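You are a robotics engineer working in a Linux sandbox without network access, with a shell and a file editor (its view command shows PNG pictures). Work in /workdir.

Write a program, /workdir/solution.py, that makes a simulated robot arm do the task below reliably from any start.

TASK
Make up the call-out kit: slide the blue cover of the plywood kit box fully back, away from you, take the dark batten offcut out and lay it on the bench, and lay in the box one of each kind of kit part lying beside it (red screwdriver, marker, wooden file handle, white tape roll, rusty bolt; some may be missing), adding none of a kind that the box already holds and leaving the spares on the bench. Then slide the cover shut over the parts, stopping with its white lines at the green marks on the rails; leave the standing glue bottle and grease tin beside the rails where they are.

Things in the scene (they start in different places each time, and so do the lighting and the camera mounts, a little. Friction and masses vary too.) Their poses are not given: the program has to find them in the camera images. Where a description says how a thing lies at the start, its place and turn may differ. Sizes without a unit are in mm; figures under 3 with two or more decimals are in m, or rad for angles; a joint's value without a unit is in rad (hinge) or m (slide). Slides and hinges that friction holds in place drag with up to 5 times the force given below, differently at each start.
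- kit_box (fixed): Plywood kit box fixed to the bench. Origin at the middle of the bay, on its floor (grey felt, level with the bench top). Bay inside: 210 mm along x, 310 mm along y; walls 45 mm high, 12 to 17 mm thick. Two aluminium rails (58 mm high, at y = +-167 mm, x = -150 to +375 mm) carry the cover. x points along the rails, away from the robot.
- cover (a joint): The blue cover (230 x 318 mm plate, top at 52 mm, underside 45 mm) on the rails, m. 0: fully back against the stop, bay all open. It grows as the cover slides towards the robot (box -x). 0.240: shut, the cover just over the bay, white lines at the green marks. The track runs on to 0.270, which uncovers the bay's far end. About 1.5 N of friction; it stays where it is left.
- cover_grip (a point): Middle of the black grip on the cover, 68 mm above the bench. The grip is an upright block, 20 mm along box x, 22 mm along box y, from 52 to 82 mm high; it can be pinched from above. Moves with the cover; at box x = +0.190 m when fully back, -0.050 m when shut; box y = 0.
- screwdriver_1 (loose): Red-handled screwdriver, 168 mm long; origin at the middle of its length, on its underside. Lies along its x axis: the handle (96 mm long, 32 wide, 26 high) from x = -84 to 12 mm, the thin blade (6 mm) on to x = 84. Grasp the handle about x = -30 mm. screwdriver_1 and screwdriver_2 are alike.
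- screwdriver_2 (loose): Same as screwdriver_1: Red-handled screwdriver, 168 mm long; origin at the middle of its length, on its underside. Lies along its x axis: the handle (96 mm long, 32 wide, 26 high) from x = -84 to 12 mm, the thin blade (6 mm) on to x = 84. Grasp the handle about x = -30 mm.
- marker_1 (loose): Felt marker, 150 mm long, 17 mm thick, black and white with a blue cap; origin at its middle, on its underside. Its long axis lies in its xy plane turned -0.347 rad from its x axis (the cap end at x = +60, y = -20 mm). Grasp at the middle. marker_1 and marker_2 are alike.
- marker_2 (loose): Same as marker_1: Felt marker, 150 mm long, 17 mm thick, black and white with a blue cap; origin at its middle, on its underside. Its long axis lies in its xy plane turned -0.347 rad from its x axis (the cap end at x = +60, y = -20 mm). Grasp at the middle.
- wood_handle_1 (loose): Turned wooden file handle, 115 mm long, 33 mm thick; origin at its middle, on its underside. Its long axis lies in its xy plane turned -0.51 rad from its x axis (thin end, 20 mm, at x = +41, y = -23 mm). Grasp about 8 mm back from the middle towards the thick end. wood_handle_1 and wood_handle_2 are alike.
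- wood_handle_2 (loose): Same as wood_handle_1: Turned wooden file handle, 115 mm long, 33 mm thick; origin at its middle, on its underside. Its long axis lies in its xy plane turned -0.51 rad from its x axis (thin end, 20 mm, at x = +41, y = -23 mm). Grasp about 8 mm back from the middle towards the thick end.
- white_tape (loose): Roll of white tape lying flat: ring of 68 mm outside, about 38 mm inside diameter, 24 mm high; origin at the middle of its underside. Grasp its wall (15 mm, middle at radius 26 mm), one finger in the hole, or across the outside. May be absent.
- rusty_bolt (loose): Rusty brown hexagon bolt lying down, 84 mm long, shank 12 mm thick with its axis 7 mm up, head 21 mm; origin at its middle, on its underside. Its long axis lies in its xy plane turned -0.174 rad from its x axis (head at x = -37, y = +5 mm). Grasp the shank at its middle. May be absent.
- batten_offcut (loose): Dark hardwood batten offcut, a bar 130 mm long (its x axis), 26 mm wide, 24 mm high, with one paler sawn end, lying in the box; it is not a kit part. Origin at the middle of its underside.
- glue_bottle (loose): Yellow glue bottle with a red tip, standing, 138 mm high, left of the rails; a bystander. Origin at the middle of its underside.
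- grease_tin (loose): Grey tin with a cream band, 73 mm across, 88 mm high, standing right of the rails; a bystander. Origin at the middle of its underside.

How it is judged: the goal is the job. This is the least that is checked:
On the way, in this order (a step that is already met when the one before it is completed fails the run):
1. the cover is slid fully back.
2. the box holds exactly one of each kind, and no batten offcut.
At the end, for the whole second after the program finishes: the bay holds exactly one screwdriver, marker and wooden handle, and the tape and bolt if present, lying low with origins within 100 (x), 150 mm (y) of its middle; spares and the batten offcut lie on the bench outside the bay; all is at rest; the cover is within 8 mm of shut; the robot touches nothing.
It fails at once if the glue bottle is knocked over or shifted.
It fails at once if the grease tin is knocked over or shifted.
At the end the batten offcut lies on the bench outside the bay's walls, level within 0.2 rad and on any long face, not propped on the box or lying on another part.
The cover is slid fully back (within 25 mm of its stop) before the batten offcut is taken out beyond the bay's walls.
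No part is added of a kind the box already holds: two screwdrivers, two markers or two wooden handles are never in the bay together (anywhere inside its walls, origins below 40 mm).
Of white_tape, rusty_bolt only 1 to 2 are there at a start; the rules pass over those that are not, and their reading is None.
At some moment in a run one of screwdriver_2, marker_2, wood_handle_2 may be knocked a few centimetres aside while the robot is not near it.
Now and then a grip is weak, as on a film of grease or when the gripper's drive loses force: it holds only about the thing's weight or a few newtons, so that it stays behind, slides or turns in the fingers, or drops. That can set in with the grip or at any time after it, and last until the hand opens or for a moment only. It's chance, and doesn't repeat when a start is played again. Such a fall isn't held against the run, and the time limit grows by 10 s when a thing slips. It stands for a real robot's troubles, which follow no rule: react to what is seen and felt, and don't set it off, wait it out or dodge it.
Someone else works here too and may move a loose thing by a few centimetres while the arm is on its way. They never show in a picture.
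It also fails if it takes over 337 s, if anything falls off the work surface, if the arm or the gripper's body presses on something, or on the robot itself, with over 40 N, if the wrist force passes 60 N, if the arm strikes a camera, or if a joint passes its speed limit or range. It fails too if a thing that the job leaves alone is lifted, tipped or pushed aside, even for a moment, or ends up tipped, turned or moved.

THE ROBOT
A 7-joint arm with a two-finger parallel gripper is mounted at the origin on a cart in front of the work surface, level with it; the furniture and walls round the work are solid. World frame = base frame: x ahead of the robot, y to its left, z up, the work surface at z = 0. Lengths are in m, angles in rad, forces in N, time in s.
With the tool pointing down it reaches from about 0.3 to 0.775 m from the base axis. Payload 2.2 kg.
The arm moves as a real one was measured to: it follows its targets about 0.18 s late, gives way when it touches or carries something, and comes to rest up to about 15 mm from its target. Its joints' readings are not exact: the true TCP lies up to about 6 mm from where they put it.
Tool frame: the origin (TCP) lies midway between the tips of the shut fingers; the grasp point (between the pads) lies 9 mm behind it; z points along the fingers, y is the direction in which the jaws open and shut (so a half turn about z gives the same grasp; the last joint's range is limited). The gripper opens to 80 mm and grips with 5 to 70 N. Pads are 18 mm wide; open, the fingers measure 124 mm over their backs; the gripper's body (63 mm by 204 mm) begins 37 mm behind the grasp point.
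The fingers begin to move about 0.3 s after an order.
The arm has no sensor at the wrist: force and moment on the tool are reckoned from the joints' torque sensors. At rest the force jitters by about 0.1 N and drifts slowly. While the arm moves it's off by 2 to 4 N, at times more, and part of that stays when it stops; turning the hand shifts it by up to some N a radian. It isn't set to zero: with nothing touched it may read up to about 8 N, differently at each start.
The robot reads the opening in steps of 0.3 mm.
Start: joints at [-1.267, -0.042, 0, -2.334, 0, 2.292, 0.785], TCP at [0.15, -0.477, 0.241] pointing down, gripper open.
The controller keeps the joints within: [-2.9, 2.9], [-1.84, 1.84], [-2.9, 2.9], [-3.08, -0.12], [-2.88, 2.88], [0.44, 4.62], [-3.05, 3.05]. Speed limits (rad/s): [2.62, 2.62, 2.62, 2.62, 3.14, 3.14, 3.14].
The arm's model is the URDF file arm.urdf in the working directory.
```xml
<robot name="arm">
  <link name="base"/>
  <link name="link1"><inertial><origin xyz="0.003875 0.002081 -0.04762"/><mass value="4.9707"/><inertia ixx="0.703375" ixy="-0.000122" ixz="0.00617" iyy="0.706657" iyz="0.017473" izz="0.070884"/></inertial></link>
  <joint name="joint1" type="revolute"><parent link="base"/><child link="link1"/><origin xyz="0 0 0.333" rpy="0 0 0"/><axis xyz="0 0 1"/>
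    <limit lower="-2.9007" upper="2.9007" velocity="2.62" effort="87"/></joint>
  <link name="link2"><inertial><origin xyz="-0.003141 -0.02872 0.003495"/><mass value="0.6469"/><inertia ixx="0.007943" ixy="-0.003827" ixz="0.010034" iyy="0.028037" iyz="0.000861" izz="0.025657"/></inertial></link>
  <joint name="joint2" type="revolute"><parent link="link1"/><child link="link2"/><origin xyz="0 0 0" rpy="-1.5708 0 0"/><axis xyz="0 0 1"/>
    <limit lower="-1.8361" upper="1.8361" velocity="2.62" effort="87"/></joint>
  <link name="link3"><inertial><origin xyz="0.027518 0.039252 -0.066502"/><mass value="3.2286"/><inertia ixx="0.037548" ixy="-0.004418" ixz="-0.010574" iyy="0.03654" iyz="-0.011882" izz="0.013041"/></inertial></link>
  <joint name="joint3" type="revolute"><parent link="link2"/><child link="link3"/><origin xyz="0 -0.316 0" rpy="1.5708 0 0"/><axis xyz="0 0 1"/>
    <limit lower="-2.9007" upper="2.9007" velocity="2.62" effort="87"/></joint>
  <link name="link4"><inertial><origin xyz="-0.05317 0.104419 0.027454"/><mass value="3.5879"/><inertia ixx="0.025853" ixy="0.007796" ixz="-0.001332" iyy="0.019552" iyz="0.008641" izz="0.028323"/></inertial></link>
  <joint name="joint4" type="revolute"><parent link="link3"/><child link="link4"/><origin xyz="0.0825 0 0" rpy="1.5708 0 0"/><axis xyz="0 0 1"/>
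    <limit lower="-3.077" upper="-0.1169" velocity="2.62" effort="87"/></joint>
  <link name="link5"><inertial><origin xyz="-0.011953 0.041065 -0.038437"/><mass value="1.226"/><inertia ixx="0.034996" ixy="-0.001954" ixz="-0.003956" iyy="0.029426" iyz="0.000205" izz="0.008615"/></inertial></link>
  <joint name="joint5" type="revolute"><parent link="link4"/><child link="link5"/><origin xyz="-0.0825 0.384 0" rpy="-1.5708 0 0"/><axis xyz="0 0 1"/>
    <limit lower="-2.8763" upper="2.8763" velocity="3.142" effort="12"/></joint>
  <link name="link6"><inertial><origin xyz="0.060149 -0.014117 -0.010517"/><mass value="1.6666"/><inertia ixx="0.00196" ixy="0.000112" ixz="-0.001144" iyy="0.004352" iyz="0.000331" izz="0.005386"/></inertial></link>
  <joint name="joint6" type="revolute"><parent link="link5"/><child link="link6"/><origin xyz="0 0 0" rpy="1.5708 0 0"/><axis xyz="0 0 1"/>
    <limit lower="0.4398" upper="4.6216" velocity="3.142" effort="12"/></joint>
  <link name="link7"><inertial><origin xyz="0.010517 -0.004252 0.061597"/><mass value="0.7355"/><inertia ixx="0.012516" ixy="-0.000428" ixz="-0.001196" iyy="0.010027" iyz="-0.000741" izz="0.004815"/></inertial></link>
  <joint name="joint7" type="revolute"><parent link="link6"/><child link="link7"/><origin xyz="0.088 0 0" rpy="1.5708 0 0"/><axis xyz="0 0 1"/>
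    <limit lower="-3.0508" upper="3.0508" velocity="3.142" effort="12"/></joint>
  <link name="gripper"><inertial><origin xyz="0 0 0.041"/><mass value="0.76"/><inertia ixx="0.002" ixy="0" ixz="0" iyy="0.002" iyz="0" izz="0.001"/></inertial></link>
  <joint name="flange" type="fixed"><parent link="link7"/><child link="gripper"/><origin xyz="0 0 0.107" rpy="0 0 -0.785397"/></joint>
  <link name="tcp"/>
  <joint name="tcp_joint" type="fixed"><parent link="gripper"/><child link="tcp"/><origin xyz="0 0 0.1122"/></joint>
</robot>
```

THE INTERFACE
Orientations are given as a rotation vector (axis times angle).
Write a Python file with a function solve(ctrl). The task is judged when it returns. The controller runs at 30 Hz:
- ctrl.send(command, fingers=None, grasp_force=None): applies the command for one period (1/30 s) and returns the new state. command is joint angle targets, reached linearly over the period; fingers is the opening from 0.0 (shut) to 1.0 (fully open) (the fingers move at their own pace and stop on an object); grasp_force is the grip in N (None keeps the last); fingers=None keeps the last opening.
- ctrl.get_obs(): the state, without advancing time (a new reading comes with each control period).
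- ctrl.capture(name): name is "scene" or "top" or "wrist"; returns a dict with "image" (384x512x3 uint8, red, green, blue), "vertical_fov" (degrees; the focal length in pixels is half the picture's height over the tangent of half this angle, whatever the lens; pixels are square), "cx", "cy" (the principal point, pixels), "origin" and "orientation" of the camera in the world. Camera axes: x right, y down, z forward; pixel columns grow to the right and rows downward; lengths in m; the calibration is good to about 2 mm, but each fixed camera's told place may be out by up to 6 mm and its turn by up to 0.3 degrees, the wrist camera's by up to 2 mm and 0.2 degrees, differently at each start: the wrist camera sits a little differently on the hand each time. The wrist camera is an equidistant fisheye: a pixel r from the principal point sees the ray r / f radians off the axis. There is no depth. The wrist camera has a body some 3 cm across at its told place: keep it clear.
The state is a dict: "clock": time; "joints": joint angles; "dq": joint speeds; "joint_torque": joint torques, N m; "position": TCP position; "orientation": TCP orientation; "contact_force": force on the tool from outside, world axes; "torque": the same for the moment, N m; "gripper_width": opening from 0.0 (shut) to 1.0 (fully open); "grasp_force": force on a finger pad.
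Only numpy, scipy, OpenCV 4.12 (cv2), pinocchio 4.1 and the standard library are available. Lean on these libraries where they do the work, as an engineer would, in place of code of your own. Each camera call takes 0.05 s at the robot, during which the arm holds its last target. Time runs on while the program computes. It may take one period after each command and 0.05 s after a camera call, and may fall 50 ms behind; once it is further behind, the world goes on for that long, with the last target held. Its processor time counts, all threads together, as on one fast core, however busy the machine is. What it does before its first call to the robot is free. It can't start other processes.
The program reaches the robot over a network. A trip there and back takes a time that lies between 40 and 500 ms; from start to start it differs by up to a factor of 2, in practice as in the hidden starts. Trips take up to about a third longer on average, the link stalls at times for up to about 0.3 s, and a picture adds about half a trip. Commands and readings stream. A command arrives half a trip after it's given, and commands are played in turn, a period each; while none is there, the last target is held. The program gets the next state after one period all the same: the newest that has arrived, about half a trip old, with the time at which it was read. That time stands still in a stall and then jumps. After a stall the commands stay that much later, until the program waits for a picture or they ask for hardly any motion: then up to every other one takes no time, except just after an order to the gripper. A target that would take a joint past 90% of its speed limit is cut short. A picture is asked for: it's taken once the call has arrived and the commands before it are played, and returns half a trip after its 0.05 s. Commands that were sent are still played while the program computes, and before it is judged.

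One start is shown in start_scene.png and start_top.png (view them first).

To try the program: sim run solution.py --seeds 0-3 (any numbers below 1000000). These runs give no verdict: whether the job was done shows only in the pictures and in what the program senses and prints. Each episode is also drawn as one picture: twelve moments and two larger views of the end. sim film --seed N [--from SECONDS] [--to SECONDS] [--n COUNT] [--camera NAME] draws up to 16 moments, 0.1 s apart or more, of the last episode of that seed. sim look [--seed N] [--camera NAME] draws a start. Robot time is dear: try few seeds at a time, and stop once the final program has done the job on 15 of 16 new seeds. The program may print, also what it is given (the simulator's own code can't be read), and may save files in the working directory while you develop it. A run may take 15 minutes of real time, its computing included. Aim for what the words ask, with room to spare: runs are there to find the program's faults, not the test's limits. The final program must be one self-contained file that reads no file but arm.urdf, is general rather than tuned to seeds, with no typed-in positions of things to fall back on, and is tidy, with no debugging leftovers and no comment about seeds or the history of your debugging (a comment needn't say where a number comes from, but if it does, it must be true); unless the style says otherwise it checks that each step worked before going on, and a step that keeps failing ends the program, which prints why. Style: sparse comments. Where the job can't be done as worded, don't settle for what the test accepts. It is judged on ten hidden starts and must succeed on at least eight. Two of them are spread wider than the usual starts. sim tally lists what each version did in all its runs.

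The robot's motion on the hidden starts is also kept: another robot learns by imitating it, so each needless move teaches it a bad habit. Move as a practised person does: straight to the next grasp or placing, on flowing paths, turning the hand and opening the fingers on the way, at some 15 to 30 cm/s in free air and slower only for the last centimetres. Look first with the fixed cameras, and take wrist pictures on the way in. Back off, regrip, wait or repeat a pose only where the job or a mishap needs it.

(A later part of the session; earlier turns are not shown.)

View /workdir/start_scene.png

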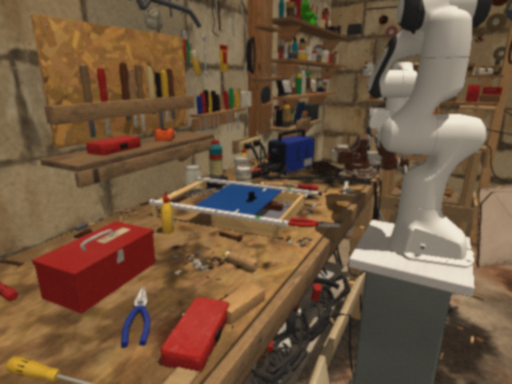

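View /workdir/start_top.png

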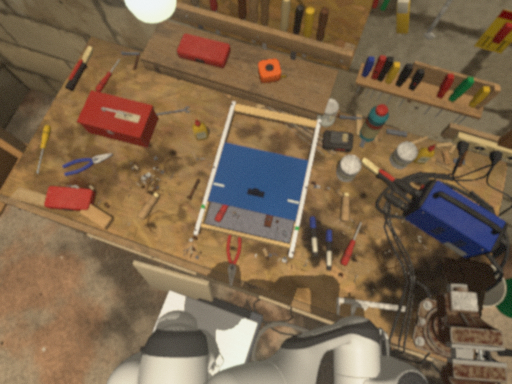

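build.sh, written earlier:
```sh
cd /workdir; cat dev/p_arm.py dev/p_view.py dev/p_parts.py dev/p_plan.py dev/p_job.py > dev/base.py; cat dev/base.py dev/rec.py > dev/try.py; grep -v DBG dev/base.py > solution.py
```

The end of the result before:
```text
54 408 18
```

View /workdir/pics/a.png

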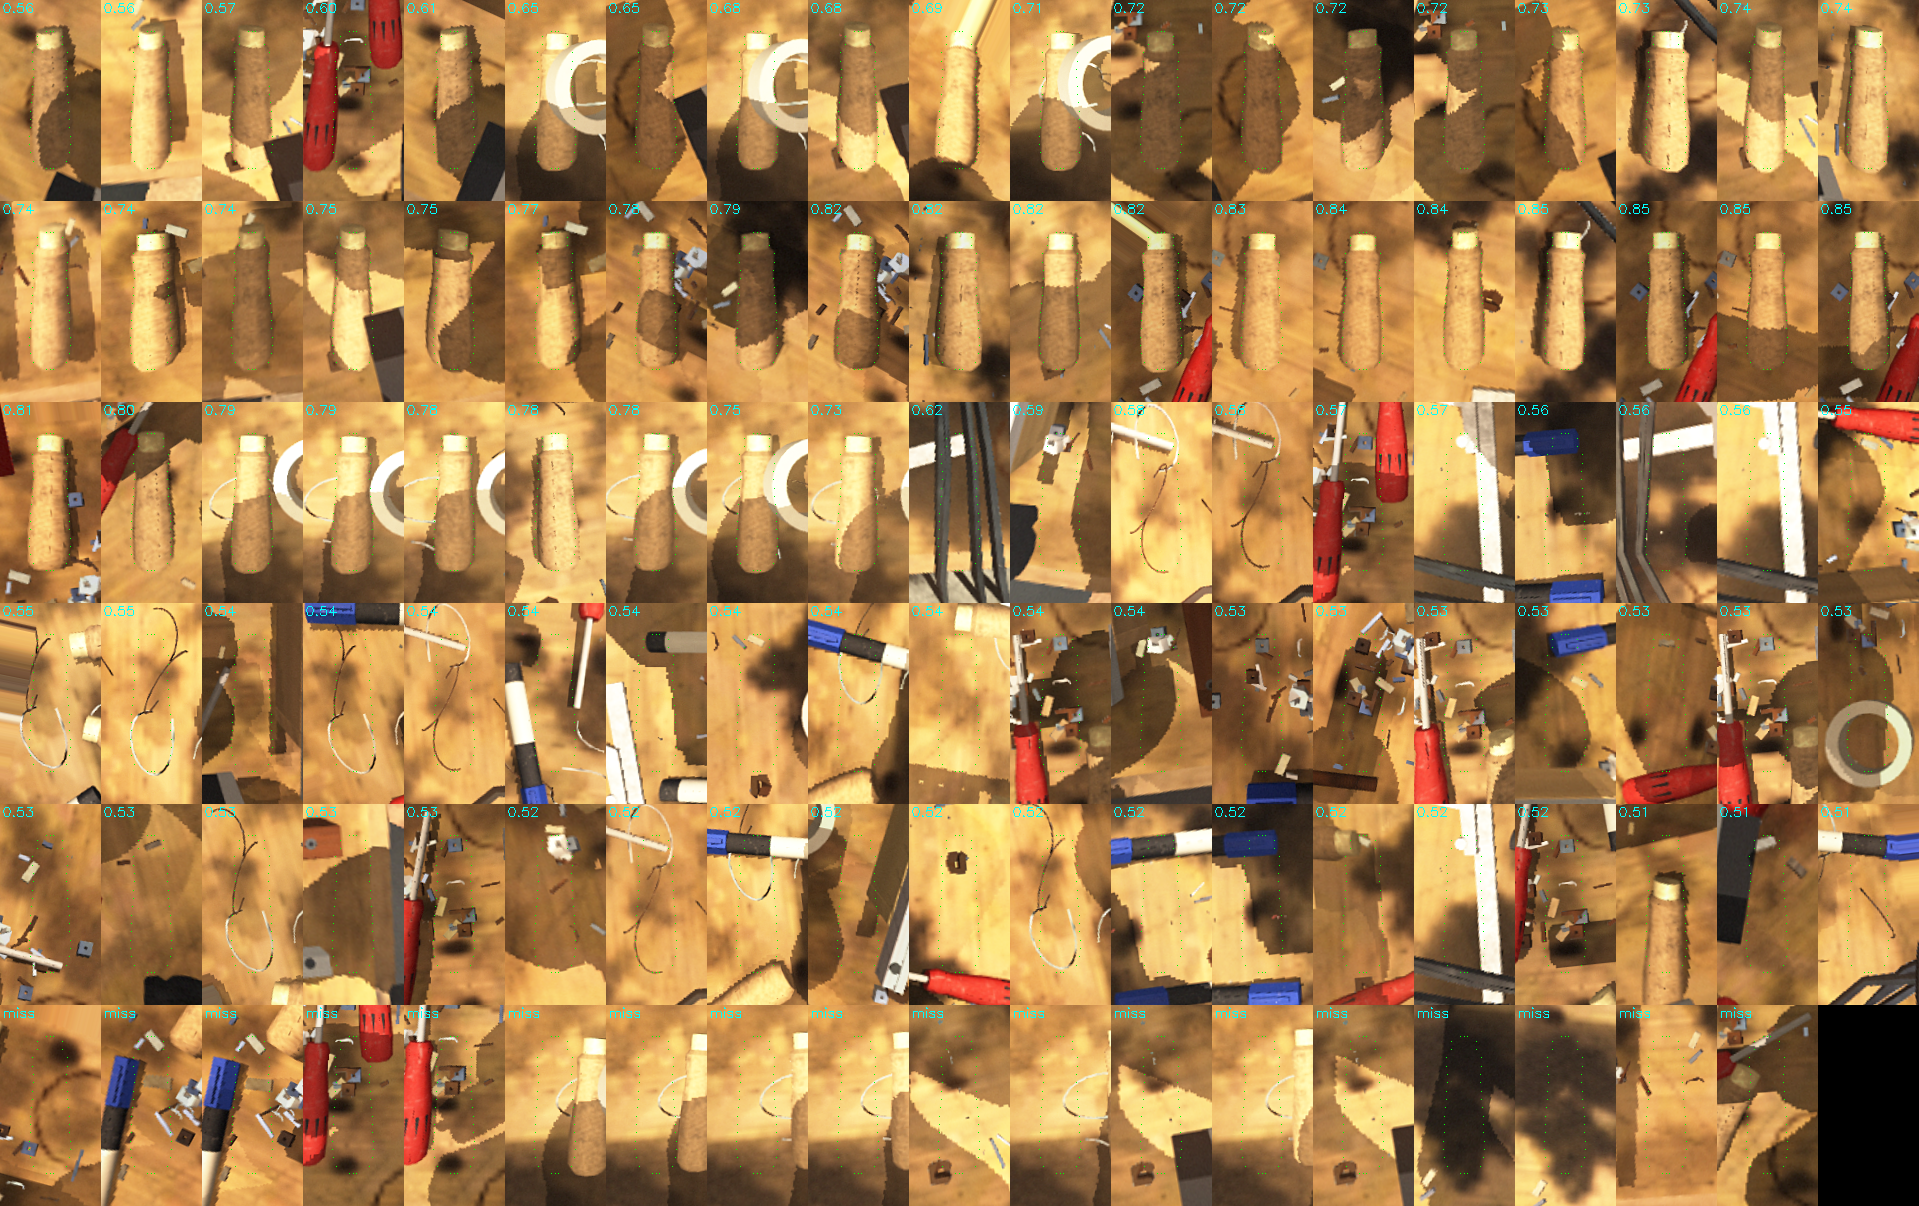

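```bash
cd /workdir; PYTHONPATH=dev python3 - <<'E'
from sub import sub
sub('dev/p_parts.py',('''        ("warm", grid([36, 32]''','''        ("golden", FERRULE, None, 0),
        ("warm", grid([36, 32]'''),("ramp(yellow, 0.14, 0.26) * ramp(warm, -0.12","ramp(yellow, *((0.02, 0.11) if wrist else (0.14, 0.26))) * ramp(warm, -0.12"),("enough=(0.65, 0.68)","enough=(0.65, 0.65)"))
sub('dev/p_plan.py',('''    return [(bottle.mean(axis=0), 0.032, 0.14)'''.replace('0.032','0.031')+''', (xy.reshape(-1, 2)[match.argmax()], 0.039, 0.09)]
''','''    return np.array([(*bottle.mean(axis=0), 0, 0, 0, 0.031, 0.14), (*xy.reshape(-1, 2)[match.argmax()], 0, 0, 0, 0.039, 0.09)])


def find_bulky(view, box):
    """Big red or blue things round the work (toolbox, welder), as solids."""
    step = 0.005
    colour, _, xy = view.plan(np.array([0.6, -0.05]), (0.33, 0.85), step, 0.0)
    red, green, blue = np.moveaxis(cv2.GaussianBlur(colour, (0, 0), 1) + 3, -1, 0)
    mask = ((red > 1.9 * green) | (blue > 1.25 * red)) & (np.abs(box.local(xy)[..., 1]) > 0.22)
    count, labels = cv2.connectedComponents(cv2.morphologyEx(np.uint8(mask), cv2.MORPH_OPEN, np.ones((7, 7))))
    solids = []
    for points in (np.float32(xy[labels == label]) for label in range(1, count)):
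        if len(points) * step ** 2 > 0.025:
            centre, size, angle = cv2.minAreaRect(points)
            solids.append((*centre, np.radians(angle), size[0] / 2, size[1] / 2, 0.004, 0.14))
    return np.reshape(solids, (-1, 7))
'''),
('"""The glue bottle and the grease tin, each as (xy, radius, height)."""','"""The glue bottle and the grease tin, as solids (x, y, yaw, half length, half width, radius, top)."""'),
("upright solids (x, y, yaw, half length, half width, radius, top).","upright solids."),
('''    def __init__(self, box, bystanders):
        self.box, self.bystanders = box, bystanders
''','''    def __init__(self, box, bystanders, bulky):
        self.box, self.bystanders, self.bulky = box, bystanders, bulky
        self.misses = []  # hand poses at which a grasp has failed
'''),
('''        self.bystanders = [(xy + by, radius, top) for xy, radius, top in self.bystanders]
''','''        self.bystanders[:, :2] += by
        self.bulky[:, :2] += by

    def near_tall(self, xy):
        tall = np.vstack([self.bystanders[:1], self.bulky])
        return clearance(np.float32([[[*xy, 0]]]), tall, within=0.2)[0] < 0.15
'''),
("def clearance(points, solids):","def clearance(points, solids, within=0.06):"),("np.full(len(points), 0.1)","np.full(len(points), within)"),("radius + 0.05:","radius + within:"),
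('''    def _standing_solids(self):
        return [(*xy, 0, 0, 0, radius, self.box.level + top) for xy, radius, top in self.bystanders]

''',''),
("clearance(both, self._standing_solids())","clearance(both, self.bystanders)"),
("clearance(points, self._standing_solids())","clearance(points, np.vstack([self.bystanders, self.bulky]))"),
("                + 2.0 * short_of(0.001, fingers","                + 1.0 * short_of(0.014, clearance(both, self.bulky))\n                + 2.0 * short_of(0.001, fingers"),
('''            i = cost.argmin()
            if cost[i] < 9''','''            for miss in self.misses:
                cost += 8 * np.exp(-np.sum(((poses - miss) / [0.02, 0.02, 1, 0.25, 0.15]) ** 2, axis=1))
            i = cost.argmin()
            if cost[i] < 9'''),
("    way_out: np.ndarray\n","    way_out: np.ndarray\n    pose: np.ndarray  # of the hand, at the grasp\n"),
("self.way_out(part))","self.way_out(part), poses[i])"),
)
s=open('dev/p_job.py').read()
i=s.index("    def slide_cover"); j=s.index("    def shut_cover")
s=s[:i]+'''    def slide_cover(self, goal):
        """Slides the cover to goal; says how it went: "done", "blocked" or "slipped"."""
        arm, box = self.arm, self.box
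        x, stroke = GRIP_BACK - box.cover, max(box.cover, 0) - goal
        grip, way = self.box_pose(x, 0, 0.061), heading(box.yaw) * np.sign(stroke)
        arm.opening = GRIP_OPENING
        if not arm.move([(self.box_pose(min(x, GRIP_BACK - 0.015), 0, 0.098), 0.22), (grip, 0.09)],
                        arm.bump_watch(BUMP), opening=0):
            self.say("bumped into something on the way to the cover's grip")
            arm.opening = GRIP_OPENING
            return "slipped"
        self.wait_for_fingers(0.028)
        rest, drags, nudges, done = np.array(arm.obs["contact_force"]), [4.0], [], 0.0

        def lost_grip():
            nonlocal done
            if 0.012 < arm.width < 0.024:
                done = (arm.obs["position"][:2] - grip[:2]) @ way
                if done < 0.01:
                    nudges.append(box.local(arm.obs["position"][:2])[1])
                elif done < abs(stroke) - 0.04:
                    drags.append((rest - arm.obs["contact_force"])[:2] @ way)
            arm.push_goal = np.r_[np.clip(np.median(drags[-12:]), 0, 15) * way, 0]
            return arm.width < 0.012

        held = arm.move([(self.box_pose(x + stroke - np.clip(stroke, -0.02, 0.02), 0, 0.061), MEDIUM),
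                         (self.box_pose(x + stroke, 0, 0.061), 0.08)], lost_grip)
        for _ in range(2 if held and goal == SHUT else 0):
            arm.settle()
            short = abs(stroke) - (arm.obs["position"][:2] - grip[:2]) @ way
            if abs(short) < 0.003 or arm.width < 0.012:
                break
            effort = arm.push[:2] @ way + 650 * short - (2 * np.median(drags) if short < 0 else 0)
            arm.push_goal = np.r_[np.clip(effort, -20, 20) * way, 0]
            arm.hold(0.2)
        arm.opening = GRIP_OPENING
        arm.hold(0.2)
        arm.push_goal = np.zeros(3)
        arm.hold(0.3)
        held = held and not lost_grip()
        arm.push_goal = np.zeros(3)
        box.cover -= np.sign(stroke) * done if not held else stroke
        if nudges and not self.aimed:
            # The fixed grip centres the hand, which shows how far the camera's aim was out sideways.
            self.aimed = True
            arm.aim[:2] = np.clip(np.median(nudges), -0.005, 0.005) * heading(box.yaw + np.pi / 2)
            box.xy = box.xy + arm.aim[:2]
            self.scene.shift(arm.aim[:2])
        self.say(f"DBG aim {arm.aim.round(4)} level {box.level:.4f} drag {np.median(drags):.1f} {done:.4f} of {stroke:.4f}")
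        if not held:
            self.say("the cover's grip slipped")
            return "slipped"
        return "blocked" if (rest - arm.obs["contact_force"])[:2] @ way > np.median(drags) + 6 else "done"

    def open_cover(self):
        for _ in range(TRIES):
            outcome = self.slide_cover(0.0)
            if outcome == "slipped":
                self.look_at_cover()
                if self.box.cover > 0.008:
                    continue
            self.inspect_bay(0.054)
            gap = f"{1000 * max(self.box.cover, 0):.0f} mm"
            if self.box.cover < 0.008:
                self.say(f"the cover is back, {gap} from its stop")
                return
            if outcome == "blocked" and self.box.cover < 0.025:
                self.say(f"something on the bench stops the cover {gap} short of its stop; the bay is open")
                return
        raise Failure(f"the cover will not slide back; it stands {1000 * self.box.cover:.0f} mm from its stop")

'''+s[j:]
open('dev/p_job.py','w').write(s)
sub('dev/p_job.py',("find_bystanders(view, box))","find_bystanders(view, box), find_bulky(view, box))"),
('''        near_bottle = np.linalg.norm(pose[:2] - self.scene.bystanders[0][0]) < 0.2
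''',''),("HOVER if near_bottle else","HOVER if self.scene.near_tall(pose[:2]) else"),
('''            arm.opening = opening
            return None
''','''            self.scene.misses.append(pose)
            arm.opening = opening
            return None
'''),
('''        way_out = hold.way_out

        def lost():
            if arm.width > 0.8 * hold.width:
                last_held[:] = arm.obs["position"][:2]
            return arm.width < 0.55 * hold.width
''','''        way_out, gripped = hold.way_out, False

        def lost():
            nonlocal gripped
            if arm.width > 0.7 * hold.width:
                last_held[:] = arm.obs["position"][:2]
                gripped |= arm.obs["grasp_force"] > 1
            return arm.width < 0.55 * hold.width
'''),
('''        self.say(f"lost the {hold.kind.name}")
''','''        self.say(f"{'lost' if gripped else 'missed'} the {hold.kind.name}")
        if not gripped:
            scene.misses.append(hold.pose)
'''),
)
E
sh dev/build.sh; python3 - <<'E'
import sys; sys.path.insert(0,'dev')
from lib import *
from base import *
np.set_printoptions(suppress=True,precision=3,linewidth=200)
for f in sorted(glob.glob('data/cap_*'))[::5]:
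    v=View(pickle.load(open(f,'rb'))['top']); b=Box.find(v); print(find_bulky(v,b).ravel())
E
sim run dev/try.py --seeds 6,10,38,4,5,7 | grep -v drawn
```

```text
[ 0.68   0.615  0.051  0.087  0.153  0.004  0.14   0.681 -0.702  1.326  0.147  0.071  0.004  0.14 ]
[ 0.68   0.604  0.04   0.084  0.149  0.004  0.14   0.686 -0.715  1.176  0.145  0.098  0.004  0.14 ]
[ 0.685  0.611  0.053  0.087  0.152  0.004  0.14   0.685 -0.705  1.326  0.146  0.072  0.004  0.14 ]
[ 0.683  0.615  0.053  0.085  0.15   0.004  0.14   0.689 -0.712  1.292  0.142  0.074  0.004  0.14 ]
[ 0.693 -0.706  1.3    0.147  0.072  0.004  0.14   0.694  0.62   0.051  0.083  0.15   0.004  0.14 ]
[ 0.677  0.616  0.061  0.084  0.15   0.004  0.14   0.7   -0.712  1.228  0.144  0.091  0.004  0.14 ]
[ 0.675  0.607  0.067  0.086  0.151  0.004  0.14   0.683 -0.702  1.292  0.147  0.072  0.004  0.14 ]
[ 0.684  0.616  0.053  0.083  0.146  0.004  0.14   0.688 -0.714  1.326  0.145  0.072  0.004  0.14 ]
[ 0.675  0.596  0.05   0.087  0.151  0.004  0.14   0.68  -0.717  1.31   0.144  0.073  0.004  0.14 ]
[ 0.685  0.608  0.053  0.087  0.152  0.004  0.14   0.693 -0.707  1.326  0.148  0.072  0.004  0.14 ]
[ 0.675  0.602  0.051  0.087  0.151  0.004  0.14   0.677 -0.714  1.305  0.146  0.071  0.004  0.14 ]
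[ 0.68   0.607  0.051  0.087  0.15   0.004  0.14   0.687 -0.718  1.136  0.144  0.103  0.004  0.14 ]
[ 0.688  0.607  0.055  0.085  0.151  0.004  0.14   0.692 -0.711  1.305  0.146  0.073  0.004  0.14 ]
seed 6: ran (69.2 s, 2.2 s of it while the program computed)
  peaks (forces smoothed over 0.04 s; joint_speed as a share of its limit): {'wrist_N': 9.56, 'joint_speed': 0.62}; upsets: ['screwdriver_2 knocked at 17.1 s']
  printed:
       0.4 s  on the bench: tape, marker, handle, screwdriver, screwdriver, handle, bolt
       8.1 s  DBG aim [0.0001 0.0032 0.    ] level 0.0044 drag 3.9 0.2191 of 0.2183
      10.2 s  the cover is back, 0 mm from its stop
      10.2 s  in the box: marker
      10.2 s  DBG pick batten 0.98 cost 0.9 [ 0.502 -0.088  0.017  0.075 -0.08 ] 0.000 [0. 0.]
      15.7 s  DBG place batten cost -1.9 [-0.06 -0.35] [ 0.018 -0.045  0.   ] w 0.0257 ma0.94
      19.8 s  DBG pick screwdriver 0.95 cost 0.8 [ 0.381 -0.282  0.015 -0.085  0.08 ] -0.035 [0. 0.]
      24.7 s  DBG place screwdriver cost 0.7 [-0.035  0.05 ] [ 0.016 -0.045  0.   ] w 0.0227 ma0.94
      30.1 s  DBG pick handle 0.85 cost 0.2 [ 0.428 -0.446  0.017  0.105  0.   ] -0.008 [0. 0.]
      35.4 s  DBG place handle cost 4.9 [-0.008 -0.01 ] [ 0.018 -0.045  0.   ] w 0.0310 ma0.53 sc1.00
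      40.1 s  DBG pick tape 0.95 cost 0.0 [ 0.602 -0.348  0.018 -0.045  0.   ] 0.000 [-0. -0.]
      44.7 s  DBG place tape cost 2.0 [ 0.04 -0.09] [ 0.019 -0.045 -0.08 ] w 0.0660 ma0.53 sc1.00 ha1.00
      49.7 s  DBG pick bolt 0.88 cost 26.7 [ 0.686  0.192  0.01  -0.829 -0.24 ] -0.006 [0. 0.]
      55.4 s  DBG place bolt cost 5.2 [-0.056 -0.07 ] [ 0.011 -0.045 -0.16 ] w 0.0110 ma0.93 sc0.91 ha0.85 ta0.96
      59.6 s  in the box: marker, screwdriver, handle, tape, bolt
      66.0 s  DBG aim [0.0001 0.0032 0.    ] level 0.0060 drag 5.5 0.2419 of -0.2400
      67.7 s  the cover is shut (lines +2.4 mm from the marks)
      67.7 s  the kit is made up
    tag 8634
seed 10: ran (58.69 s, 1.88 s of it while the program computed)
  peaks (forces smoothed over 0.04 s; joint_speed as a share of its limit): {'wrist_N': 15.87, 'joint_speed': 0.49}; upsets: ['marker_2 knocked at 14.0 s']
  printed:
       0.3 s  on the bench: marker, marker, screwdriver, screwdriver, handle, bolt
       7.9 s  DBG aim [0.0001 0.0012 0.    ] level 0.0019 drag 2.3 0.1516 of 0.1709
      10.0 s  something on the bench stops the cover 19 mm short of its stop; the bay is open
      10.0 s  in the box: handle
      10.0 s  DBG pick batten 0.96 cost 0.7 [ 0.513 -0.078  0.014 -0.114 -0.08 ] 0.000 [0. 0.]
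      15.3 s  DBG place batten cost -0.5 [ 0.12 -0.34] [ 0.015 -0.099  0.   ] w 0.0259 ha0.95
      19.2 s  DBG pick marker 0.94 cost 0.4 [ 0.55  -0.447  0.007 -0.369  0.   ] 0.000 [0. 0.]
      24.9 s  DBG place marker cost 1.4 [0.   0.04] [ 0.008 -0.099  0.   ] w 0.0160 ha0.95
      30.1 s  DBG pick screwdriver 0.85 cost 0.2 [ 0.462  0.41   0.012 -0.209  0.   ] -0.035 [0. 0.]
      35.5 s  DBG place screwdriver cost 4.9 [-0.035 -0.005] [ 0.013 -0.099  0.   ] w 0.0238 ha0.84 ma1.00
      40.1 s  DBG pick bolt 0.80 cost 15.9 [ 0.647  0.199  0.007 -0.244 -0.16 ] -0.026 [0. 0.]
      45.2 s  DBG place bolt cost 1.9 [-0.066 -0.055] [ 0.008 -0.099 -0.08 ] w 0.0174 ha0.75 ma0.86 sc1.00
      49.4 s  in the box: handle, marker, screwdriver, bolt
      55.6 s  DBG aim [0.0001 0.0012 0.    ] level 0.0034 drag 4.2 0.2213 of -0.2196
      57.1 s  the cover is shut (lines +2.8 mm from the marks)
      57.1 s  the kit is made up
    tag 3797
seed 38: ran (72.0 s, 1.57 s of it while the program computed)
  peaks (forces smoothed over 0.04 s; joint_speed as a share of its limit): {'wrist_N': 10.88, 'joint_speed': 0.56}; upsets: ['screwdriver_2 was moved 34 mm at 43.2 s']
  printed:
       0.2 s  on the bench: marker, tape, screwdriver, screwdriver, handle, handle
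       6.7 s  DBG aim [0.0003 0.0026 0.    ] level 0.0026 drag 6.0 0.0540 of -0.0536
      10.6 s  DBG pick tape 0.84 cost 8.6 [ 0.679 -0.191  0.019 -1.699  0.   ] 0.000 [0.003 0.02 ]
      15.4 s  DBG place tape cost -1.7 [ 0.14 -0.38] [ 0.02  -0.128  0.   ] w 0.0663 
      24.9 s  DBG aim [0.0003 0.0026 0.    ] level 0.0037 drag 7.8 0.2562 of 0.2555
      26.7 s  the cover is back, 0 mm from its stop
      26.7 s  in the box: marker
      26.7 s  DBG pick batten 0.98 cost 0.1 [ 0.491 -0.049  0.016 -0.179  0.   ] 0.000 [0. 0.]
      31.5 s  DBG place batten cost -1.7 [-0.06 -0.29] [ 0.017 -0.13   0.   ] w 0.0257 ma0.92
      35.3 s  DBG pick handle 0.83 cost 0.0 [ 0.556 -0.327  0.016 -0.105  0.   ] -0.008 [0. 0.]
      40.1 s  DBG place handle cost 1.1 [-0.008  0.045] [ 0.017 -0.13   0.   ] w 0.0307 ma0.92
      44.6 s  DBG pick screwdriver 0.93 cost 0.4 [ 0.368  0.329  0.014 -0.429  0.   ] -0.035 [0. 0.]
      49.5 s  DBG place screwdriver cost 5.2 [-0.035 -0.015] [ 0.015 -0.13   0.   ] w 0.0235 ma0.87 ha1.00
      54.4 s  DBG pick tape 0.96 cost 0.0 [ 0.582 -0.426  0.017 -0.13   0.   ] 0.000 [-0. -0.]
      59.1 s  DBG place tape cost 2.0 [ 0.04  -0.085] [ 0.018 -0.13  -0.08 ] w 0.0663 ma0.87 ha1.00 sc1.00
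      62.9 s  in the box: marker, handle, screwdriver, tape
      69.0 s  DBG aim [0.0003 0.0026 0.    ] level 0.0050 drag 7.7 0.2423 of -0.2400
      70.5 s  the cover is shut (lines +2.6 mm from the marks)
      70.5 s  the kit is made up
    tag 2499
seed 4: ran (56.05 s, 1.17 s of it while the program computed)
  peaks (forces smoothed over 0.04 s; joint_speed as a share of its limit): {'wrist_N': 9.5, 'joint_speed': 0.3}
  printed:
       0.4 s  on the bench: tape, marker, screwdriver, screwdriver, handle, handle
       8.0 s  DBG aim [0.0003 0.0025 0.    ] level 0.0015 drag 5.5 0.1808 of 0.1802
      10.1 s  the cover is back, 0 mm from its stop
      10.1 s  in the box: marker
      10.1 s  DBG pick batten 0.95 cost 0.1 [ 0.517 -0.035  0.014 -0.155  0.   ] 0.000 [0. 0.]
      15.5 s  DBG place batten cost -0.5 [-0.04 -0.44] [ 0.015 -0.113  0.   ] w 0.0257 ma0.92
      19.2 s  DBG pick screwdriver 0.93 cost 0.2 [ 0.402 -0.351  0.012 -0.01   0.   ] -0.035 [0. 0.]
      24.4 s  DBG place screwdriver cost 0.7 [-0.035  0.05 ] [ 0.013 -0.113  0.   ] w 0.0238 ma0.92
      28.6 s  DBG pick handle 0.81 cost 1.4 [ 0.594  0.234  0.014 -0.125 -0.08 ] -0.008 [0. 0.]
      33.3 s  DBG place handle cost 4.9 [-0.008 -0.01 ] [ 0.015 -0.113  0.   ] w 0.0297 ma0.86 sc0.89
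      37.9 s  DBG pick tape 0.97 cost 0.7 [ 0.48   0.264  0.015 -0.113 -0.08 ] 0.000 [0. 0.]
      42.8 s  DBG place tape cost 2.0 [ 0.04 -0.09] [ 0.016 -0.113 -0.08 ] w 0.0658 ma0.69 sc0.89 ha1.00
      46.7 s  in the box: marker, screwdriver, handle, tape
      52.9 s  DBG aim [0.0003 0.0025 0.    ] level 0.0030 drag 6.4 0.2421 of -0.2400
      54.6 s  the cover is shut (lines +2.3 mm from the marks)
      54.6 s  the kit is made up
    tag 5442
seed 5: ran (69.02 s, 1.78 s of it while the program computed)
  peaks (forces smoothed over 0.04 s; joint_speed as a share of its limit): {'wrist_N': 8.94, 'joint_speed': 0.39}; upsets: ['wood_handle_2 knocked at 48.5 s']
  printed:
       0.5 s  on the bench: tape, marker, screwdriver, bolt, handle, handle, screwdriver
       7.7 s  DBG aim [0.0002 0.0033 0.    ] level 0.0026 drag 9.0 0.1259 of 0.1243
       9.6 s  the cover is back, 0 mm from its stop
       9.6 s  in the box: marker
       9.6 s  DBG pick batten 0.99 cost 0.9 [ 0.51  -0.05   0.015  0.05  -0.08 ] 0.000 [0. 0.]
      14.8 s  DBG place batten cost -1.9 [-0.12 -0.39] [ 0.016 -0.068  0.   ] w 0.0257 ma0.92
      18.4 s  DBG pick screwdriver 0.92 cost 0.4 [ 0.383 -0.273  0.013 -0.304  0.   ] -0.035 [0. 0.]
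      23.2 s  DBG place screwdriver cost 0.7 [-0.035  0.05 ] [ 0.014 -0.068  0.   ] w 0.0235 ma0.92
      27.8 s  DBG pick handle 0.87 cost 1.4 [ 0.596 -0.241  0.015  0.399  0.08 ] -0.008 [0. 0.]
      32.3 s  DBG place handle cost 4.9 [-0.008 -0.01 ] [ 0.016 -0.068  0.   ] w 0.0305 ma0.49 sc1.00
      37.0 s  DBG pick tape 0.96 cost 0.0 [ 0.34   0.359  0.016 -0.068  0.   ] 0.000 [0. 0.]
      42.3 s  DBG place tape cost 2.0 [ 0.04 -0.09] [ 0.017 -0.068 -0.08 ] w 0.0655 ma0.49 sc1.00 ha1.00
      46.8 s  DBG pick bolt 0.88 cost 0.3 [ 0.502 -0.438  0.006 -0.269  0.   ] -0.006 [0. 0.]
      49.8 s  lost the bolt
      51.3 s  DBG pick bolt 0.90 cost 0.3 [ 0.502 -0.44   0.006 -0.269  0.   ] -0.006 [0. 0.]
      56.7 s  DBG place bolt cost 3.2 [-0.046  0.   ] [ 0.007 -0.068  0.   ] w 0.0112 ma0.84 sc0.89 ha0.94 ta0.91
      60.7 s  in the box: marker, screwdriver, handle, tape, bolt
      66.1 s  DBG aim [0.0002 0.0033 0.    ] level 0.0036 drag 7.8 0.2423 of -0.2400
      67.5 s  the cover is shut (lines +1.8 mm from the marks)
      67.5 s  the kit is made up
    tag 9177
seed 7: ran (55.08 s, 1.07 s of it while the program computed)
  peaks (forces smoothed over 0.04 s; joint_speed as a share of its limit): {'wrist_N': 11.61, 'joint_speed': 0.33}; upsets: ['marker_2 knocked at 26.1 s']
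  printed:
       0.3 s  on the bench: handle, marker, bolt, screwdriver, handle
       7.6 s  DBG aim [0.0002 0.0022 0.    ] level 0.0033 drag 7.6 0.1504 of 0.1496
       9.5 s  the cover is back, 0 mm from its stop
       9.5 s  in the box: marker
       9.5 s  DBG pick batten 0.86 cost 0.2 [ 0.505 -0.008  0.016  0.045  0.   ] 0.000 [0. 0.]
      14.5 s  DBG place batten cost -1.9 [0.04 0.29] [ 0.017 -0.078  0.   ] w 0.0257 ma0.91
      18.4 s  DBG pick screwdriver 0.89 cost 0.0 [ 0.446  0.39   0.014 -0.085  0.   ] -0.035 [0. 0.]
      23.0 s  DBG place screwdriver cost 1.0 [-0.035  0.045] [ 0.015 -0.078  0.   ] w 0.0235 ma0.91
      27.7 s  DBG pick handle 0.85 cost 1.6 [ 0.396 -0.289  0.016  0.449  0.   ] -0.008 [0. 0.]
      32.3 s  DBG place handle cost 5.2 [-0.008 -0.015] [ 0.017 -0.078  0.   ] w 0.0302 ma0.53 sc1.00
      37.1 s  DBG pick bolt 0.82 cost 0.2 [ 0.426 -0.418  0.007 -0.239  0.   ] -0.006 [0. 0.]
      42.0 s  DBG place bolt cost 5.3 [-0.046 -0.07 ] [ 0.011 -0.078 -0.16 ] w 0.0115 ma0.53 sc0.88 ha0.74
      46.0 s  in the box: marker, screwdriver, handle, bolt
      52.2 s  DBG aim [0.0002 0.0022 0.    ] level 0.0052 drag 10.0 0.2423 of -0.2400
      53.7 s  the cover is shut (lines +2.6 mm from the marks)
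      53.7 s  the kit is made up
    tag 9123
6 run
```

```bash
cd /workdir; PYTHONPATH=dev python3 - <<'E'
from sub import sub
sub('dev/p_parts.py',("    score: float = 1.0\n","    score: float = 0.0  # of the latest sighting; 0 for a part laid down and not seen since\n"))
sub('dev/p_plan.py',("def update(self, plan):","def update(self, plan, hand_empty):"),
('''        def near(part):
            return np.linalg.norm(part.xy - plan.view.origin[:2]) < 0.8 * plan.view.origin[2]
''','''        def near(part, slope=0.8):
            return np.linalg.norm(part.xy - plan.view.origin[:2]) < slope * plan.view.origin[2]
'''),
('''for new in found if old.kind is new.kind and gap(old, new) < 0.1]''','''for new in found
                 if old.kind is new.kind and (self.in_bay(new) if self.in_bay(old) else gap(old, new) < 0.1)]'''),
('''                if plan.shows(new) > 0.8 or not same(old, new):
''','''                trusted = plan.shows(new) > 0.8 and (new.score > new.kind.enough[1] or near(new, 0.35))
                if trusted or not same(old, new):
'''),
('''            if near(old) and plan.shows(old) > 0.9:
''','''            # Nothing leaves the bay by itself, so a part once seen there is never written off.
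            if near(old) and plan.shows(old) > 0.9 and (not self.in_bay(old) or hand_empty and not old.score):
'''))
sub('dev/p_job.py',('''    def take_in(self, view):
''','''    def take_in(self, view, hold=None):
        for hull in hold.hulls() if hold else ():
            view.hide(hull)
'''),('''        self.scene.update(Plan(view, self.box, view.tcp[:2], np.minimum(np.abs(corners).max(axis=0), 0.26)))
''','''        self.scene.update(Plan(view, self.box, view.tcp[:2], np.minimum(np.abs(corners).max(axis=0), 0.26)), not hold)
'''),('''            for hull in hold.hulls():
                view.hide(hull)
            self.take_in(view)
''','''            self.take_in(view, hold)
'''),("np.clip(np.median(drags[-12:]), 0, 15)","np.clip(np.median(drags[-12:]) - 1.2, 0, 15)"))
E
cat > dev/fault.py <<'E'

_rng=np.random.default_rng()
_pick=Job.pick; _st={'t':None,'n':0,'weak':False}
def _pk(self,part):
    mode=_rng.choice(_MODES) if _st['n']<3 else 'none'
    if mode=='turn' and not part.kind.round:
        part.xy=part.along(_rng.choice([-1,1])*_rng.uniform(.015,.03)); self.arm.force=5.; _st['n']+=1; self.say('FAULT turn'); _st['weak']=True
    h=_pick(self,part)
    if mode=='drop' and h: _st['t']=int(_rng.uniform(8,40)); _st['w']=h.width; _st['n']+=1; self.say('FAULT drop %d'%_st['t'])
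    if _st['weak']: _st['k']=30
    return h
Job.pick=_pk
_send=Arm._send
def _sd(self,*a):
    o=self.opening
    if _st['weak'] and 'k' in _st:
        _st['k']-=1
        if _st['k']<0: _st['weak']=False; self.force=35.; del _st['k']
    if _st['t'] is not None:
        _st['t']-=1
        if _st['t']<0: self.opening=min(_st['w']+.006,.08)
        if _st['t']<-6: _st['t']=None
    _send(self,*a); self.opening=o
Arm._send=_sd
E
sh dev/build.sh; (cat dev/base.py; echo "_MODES=['drop','drop','none']"; cat dev/fault.py dev/rec.py) > dev/tryf.py; sim run dev/tryf.py --seeds 13-18 | grep -v drawn | grep -v "DBG aim"
```

```text
seed 13: ran (56.03 s, 1.31 s of it while the program computed)
  peaks (forces smoothed over 0.04 s; joint_speed as a share of its limit): {'wrist_N': 5.53, 'joint_speed': 0.3}; upsets: ['screwdriver_2 was moved 32 mm at 13.9 s', 'screwdriver_2 knocked at 41.8 s']
  printed:
       0.3 s  on the bench: tape, marker, marker, handle, screwdriver, handle
       9.6 s  the cover is back, 0 mm from its stop
       9.6 s  in the box: screwdriver
       9.6 s  DBG pick batten 0.96 cost 0.7 [ 0.515 -0.034  0.017 -0.085  0.   ] 0.000 [0. 0.]
      12.0 s  FAULT drop 31
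      14.3 s  lost the batten
      15.9 s  DBG pick handle 0.86 cost 0.0 [ 0.427 -0.276  0.017 -0.075  0.   ] -0.008 [0. 0.]
      20.9 s  DBG place handle cost 1.7 [-0.008  0.035] [ 0.018 -0.072  0.   ] w 0.0307 sc0.91
      25.5 s  DBG pick marker 0.95 cost 0.0 [ 0.419  0.348  0.01  -0.05   0.   ] 0.000 [0. 0.]
      27.6 s  FAULT drop 38
      30.2 s  lost the marker
      33.5 s  DBG pick tape 0.96 cost 0.7 [ 0.595  0.276  0.018 -0.072 -0.08 ] 0.000 [0. 0.]
      35.4 s  FAULT drop 11
      37.2 s  lost the tape
      38.8 s  DBG pick tape 0.95 cost 0.7 [ 0.584  0.279  0.018 -0.072 -0.08 ] 0.000 [0. 0.]
      43.8 s  DBG place tape cost 2.0 [ 0.04  -0.085] [ 0.019 -0.072 -0.08 ] w 0.0652 sc0.92 ha0.89 ma0.89
      47.7 s  in the box: screwdriver, handle, marker, tape
      54.6 s  the cover is shut (lines +2.4 mm from the marks)
      54.6 s  the kit is made up
    tag 5764
seed 14: ran (83.7 s, 2.25 s of it while the program computed)
  peaks (forces smoothed over 0.04 s; joint_speed as a share of its limit): {'wrist_N': 11.29, 'joint_speed': 0.52}; upsets: ['wood_handle_2 knocked at 41.1 s']
  printed:
       0.2 s  on the bench: tape, handle, marker, handle, bolt, screwdriver
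       9.4 s  the cover is back, 0 mm from its stop
       9.4 s  in the box: marker
       9.4 s  DBG pick batten 0.99 cost 0.9 [ 0.507 -0.083  0.015  0.184 -0.08 ] 0.000 [0. 0.]
      14.7 s  DBG place batten cost 2.8 [ 0.08 -0.23] [0.016 0.072 0.08 ] w 0.0257 ma0.92
      19.6 s  DBG pick handle 0.91 cost 1.3 [ 0.465 -0.292  0.015 -0.334  0.08 ] -0.008 [0. 0.]
      21.7 s  FAULT drop 13
      23.5 s  lost the handle
      25.2 s  DBG pick handle 0.84 cost 2.7 [ 0.444 -0.237  0.015 -0.748  0.16 ] -0.008 [0. 0.]
      31.0 s  DBG place handle cost 0.7 [-0.008  0.05 ] [0.016 0.072 0.   ] w 0.0305 ma0.92
      35.5 s  DBG pick screwdriver 0.88 cost 0.2 [ 0.449  0.4    0.013 -0.04   0.   ] -0.035 [0. 0.]
      37.6 s  FAULT drop 30
      38.5 s  lost the screwdriver
      40.0 s  DBG pick screwdriver 0.87 cost 0.2 [ 0.45   0.4    0.013 -0.04   0.   ] -0.035 [0. 0.]
      42.3 s  FAULT drop 15
      44.0 s  lost the screwdriver
      46.9 s  DBG pick screwdriver 0.88 cost 2.3 [ 0.461  0.364  0.013 -0.03   0.   ] -0.035 [0. 0.]
      51.7 s  DBG place screwdriver cost 4.9 [-0.035 -0.01 ] [0.014 0.072 0.   ] w 0.0233 ma0.89 ha0.00
      56.2 s  DBG pick tape 0.96 cost 0.0 [0.482 0.29  0.016 0.072 0.   ] 0.000 [0. 0.]
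      61.0 s  DBG place tape cost 2.0 [ 0.04  -0.085] [ 0.017  0.072 -0.08 ] w 0.0660 ma0.86 ha0.00 sc0.00
      65.5 s  DBG pick bolt 0.53 cost 8.6 [ 0.418  0.222  0.008 -0.284 -0.16 ] -0.006 [0. 0.]
      70.1 s  DBG place bolt cost 7.6 [-0.04  -0.096] [0.009 1.643 0.   ] w 0.0110 ma0.86 ha0.84 sc0.71 ta0.91
      75.4 s  in the box: marker, handle, screwdriver, tape, bolt
      82.2 s  the cover is shut (lines +0.8 mm from the marks)
      82.2 s  the kit is made up
    tag 1722
seed 15: ran (87.13 s, 2.65 s of it while the program computed)
  peaks (forces smoothed over 0.04 s; joint_speed as a share of its limit): {'wrist_N': 8.72, 'joint_speed': 0.37}; upsets: ['wood_handle_2 knocked at 29.4 s']
  printed:
       0.3 s  on the bench: tape, marker, handle, handle, screwdriver, bolt, screwdriver
      10.0 s  the cover is back, 1 mm from its stop
      10.0 s  in the box: marker
      10.0 s  DBG pick batten 0.89 cost 1.0 [ 0.502 -0.037  0.017 -0.319 -0.08 ] 0.000 [0. 0.]
      12.4 s  FAULT drop 14
      14.2 s  lost the batten
      15.8 s  DBG pick batten 0.95 cost 0.8 [ 0.494 -0.039  0.017 -0.06  -0.08 ] 0.000 [0. 0.]
      18.2 s  FAULT drop 21
      20.2 s  lost the batten
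      21.8 s  looking for the batten
      27.5 s  DBG pick batten 0.97 cost 0.7 [ 0.525  0.049  0.017 -0.608  0.   ] 0.000 [0. 0.]
      30.1 s  FAULT drop 8
      31.6 s  lost the batten
      33.2 s  DBG pick batten 0.98 cost 0.8 [ 0.526  0.049  0.017 -0.638  0.   ] 0.000 [0. 0.]
      38.2 s  DBG place batten cost 2.6 [-0.04  0.31] [ 0.018 -0.125  0.   ] w 0.0235 ma0.92
      41.9 s  DBG pick screwdriver 0.83 cost 0.1 [ 0.468  0.407  0.015 -0.209  0.   ] -0.035 [0. 0.]
      46.8 s  DBG place screwdriver cost 0.7 [-0.035  0.05 ] [ 0.016 -0.125  0.   ] w 0.0233 ma0.92
      51.0 s  DBG pick handle 0.80 cost 1.8 [ 0.598  0.267  0.017  0.608 -0.08 ] -0.008 [0. 0.]
      55.7 s  DBG place handle cost 4.9 [-0.008 -0.01 ] [ 0.018 -0.125  0.   ] w 0.0305 ma0.81 sc0.00
      60.3 s  DBG pick tape 0.97 cost 0.0 [ 0.521 -0.345  0.018 -0.125  0.   ] 0.000 [0. 0.]
      64.7 s  DBG place tape cost 2.0 [ 0.05 -0.09] [ 0.019 -0.125 -0.08 ] w 0.0650 ma0.81 sc0.00 ha0.00
      69.4 s  DBG pick bolt 0.87 cost 0.5 [ 0.507 -0.456  0.008 -0.469  0.   ] -0.006 [0. 0.]
      74.7 s  DBG place bolt cost 6.5 [-0.046 -0.055] [ 0.009 -0.125 -0.08 ] w 0.0110 ma0.83 sc0.88 ha0.00 ta0.95
      78.7 s  in the box: marker, screwdriver, handle, tape, bolt
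      85.6 s  the cover is shut (lines +2.0 mm from the marks)
      85.6 s  the kit is made up
    tag 1550
seed 16: ran (60.48 s, 2.02 s of it while the program computed)
  peaks (forces smoothed over 0.04 s; joint_speed as a share of its limit): {'wrist_N': 5.58, 'joint_speed': 0.37}; upsets: ['screwdriver_2 was moved 20 mm at 34.4 s']
  printed:
       0.3 s  on the bench: tape, marker, marker, screwdriver, screwdriver, handle
       9.8 s  the cover is back, 0 mm from its stop
       9.8 s  in the box: handle
       9.8 s  DBG pick batten 0.72 cost 0.1 [ 0.491 -0.044  0.017  0.045  0.   ] 0.000 [0. 0.]
      12.2 s  FAULT drop 31
      14.6 s  lost the batten
      17.6 s  DBG pick marker 0.90 cost 0.0 [ 0.504 -0.313  0.01  -0.02   0.   ] 0.000 [0. 0.]
      19.8 s  FAULT drop 20
      21.6 s  lost the marker
      25.1 s  DBG pick screwdriver 0.92 cost 1.5 [ 0.374 -0.274  0.015 -1.057  0.   ] -0.035 [0. 0.]
      27.2 s  FAULT drop 31
      29.4 s  lost the screwdriver
      33.6 s  DBG pick marker 0.93 cost 0.1 [0.39  0.399 0.01  0.01  0.   ] 0.000 [0. 0.]
      38.7 s  DBG place marker cost 1.4 [0.   0.04] [ 0.011 -0.052  0.   ] w 0.0160 ha0.85 sc0.89
      43.6 s  DBG pick tape 0.96 cost 0.0 [ 0.606 -0.354  0.018 -0.052  0.   ] 0.000 [-0. -0.]
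      48.4 s  DBG place tape cost 6.7 [ 0.05 -0.03] [ 0.019 -0.052  0.   ] w 0.0655 ha0.85 sc0.89 ma0.00
      52.0 s  in the box: handle, screwdriver, marker, tape
      59.0 s  the cover is shut (lines +1.7 mm from the marks)
      59.0 s  the kit is made up
    tag 0790
seed 17: ran (63.96 s, 2.28 s of it while the program computed)
  peaks (forces smoothed over 0.04 s; joint_speed as a share of its limit): {'wrist_N': 5.96, 'joint_speed': 0.4}; upsets: ['marker_2 knocked at 36.5 s']
  printed:
       0.2 s  on the bench: marker, marker, handle, screwdriver, screwdriver, bolt
       9.4 s  the cover is back, 0 mm from its stop
       9.4 s  in the box: handle
       9.4 s  DBG pick batten 0.85 cost 0.1 [ 0.505 -0.047  0.016 -0.115  0.   ] 0.000 [0. 0.]
      14.2 s  DBG place batten cost -0.8 [0.04 0.24] [ 0.017 -0.048 -0.08 ] w 0.0257 ha0.91
      17.9 s  DBG pick marker 0.94 cost 0.5 [0.579 0.316 0.009 0.274 0.   ] 0.000 [0. 0.]
      22.8 s  DBG place marker cost 1.4 [0.   0.04] [ 0.01  -0.048  0.   ] w 0.0160 ha0.91
      27.4 s  DBG pick screwdriver 0.94 cost 0.5 [ 0.329  0.29   0.014 -0.409  0.   ] -0.035 [0. 0.]
      29.3 s  FAULT drop 29
      31.6 s  lost the screwdriver
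      33.1 s  DBG pick screwdriver 0.86 cost 1.0 [0.328 0.043 0.014 0.614 0.   ] -0.035 [0. 0.]
      35.5 s  FAULT drop 38
      37.5 s  DBG place screwdriver cost 4.9 [-0.035 -0.01 ] [ 0.015 -0.048  0.   ] w 0.0315 ha0.80 ma0.00
      38.0 s  lost the screwdriver
      41.7 s  DBG pick bolt 0.89 cost 0.8 [ 0.543 -0.417  0.007 -0.559  0.   ] -0.006 [0. 0.]
      43.9 s  FAULT drop 23
      45.8 s  lost the bolt
      47.1 s  DBG pick bolt 0.89 cost 9.4 [ 0.527 -0.305  0.008 -0.369  0.08 ] -0.006 [0. 0.]
      51.7 s  DBG place bolt cost 6.0 [-0.046 -0.085] [ 0.012 -0.048 -0.16 ] w 0.0110 ha0.94 ma0.88 sc0.86
      55.6 s  in the box: handle, marker, screwdriver, bolt
      62.5 s  the cover is shut (lines +3.5 mm from the marks)
      62.5 s  the kit is made up
    tag 8189
seed 18: ran (82.5 s, 2.81 s of it while the program computed)
  peaks (forces smoothed over 0.04 s; joint_speed as a share of its limit): {'wrist_N': 9.41, 'joint_speed': 0.58}; upsets: ['marker_2 knocked at 6.7 s', 'screwdriver_2 was moved 35 mm at 32.4 s']
  printed:
       0.4 s  on the bench: tape, marker, screwdriver, handle, bolt, screwdriver, handle
      10.2 s  the cover is back, 0 mm from its stop
      10.2 s  in the box: marker
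      10.2 s  DBG pick batten 0.96 cost 0.9 [ 0.475 -0.057  0.017 -0.025 -0.08 ] 0.000 [0. 0.]
      12.6 s  FAULT drop 24
      14.9 s  lost the batten
      18.6 s  DBG pick handle 0.75 cost 0.5 [ 0.574 -0.335  0.017  0.229  0.   ] -0.008 [-0. -0.]
      20.7 s  FAULT drop 12
      22.4 s  lost the handle
      25.9 s  DBG pick handle 0.72 cost 0.7 [ 0.565 -0.384  0.017  0.369  0.   ] -0.008 [0. 0.]
      31.2 s  DBG place handle cost 1.4 [-0.008  0.04 ] [ 0.018 -0.117  0.   ] w 0.0307 ma0.92
      35.3 s  DBG pick screwdriver 0.90 cost 5.7 [0.608 0.252 0.017 2.773 0.08 ] -0.035 [0. 0.]
      43.9 s  DBG place screwdriver cost 5.2 [ 0.035 -0.015] [ 0.018 -0.117  0.   ] w 0.0225 ma0.92 ha0.90
      48.8 s  DBG pick tape 0.91 cost 0.0 [ 0.505 -0.436  0.018 -0.117  0.   ] 0.000 [0. 0.]
      50.8 s  FAULT drop 26
      53.2 s  lost the tape
      56.3 s  DBG pick tape 0.92 cost 0.0 [ 0.518 -0.292  0.018 -0.117  0.   ] 0.000 [0. 0.]
      60.6 s  DBG place tape cost 4.3 [ 0.03  -0.095] [ 0.019 -0.817 -0.08 ] w 0.0663 ma0.92 ha0.90 sc0.75
      64.6 s  DBG pick bolt 0.76 cost 10.3 [ 0.617 -0.242  0.01  -0.165  0.16 ] -0.016 [-0. -0.]
      69.3 s  DBG place bolt cost 8.7 [-0.04  -0.079] [ 0.011 -1.688  0.   ] w 0.0110 ma0.92 ha0.90 sc0.75 ta0.00
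      74.0 s  in the box: marker, handle, screwdriver, tape, bolt
      81.0 s  the cover is shut (lines +1.1 mm from the marks)
      81.0 s  the kit is made up
    tag 4243
6 run
```

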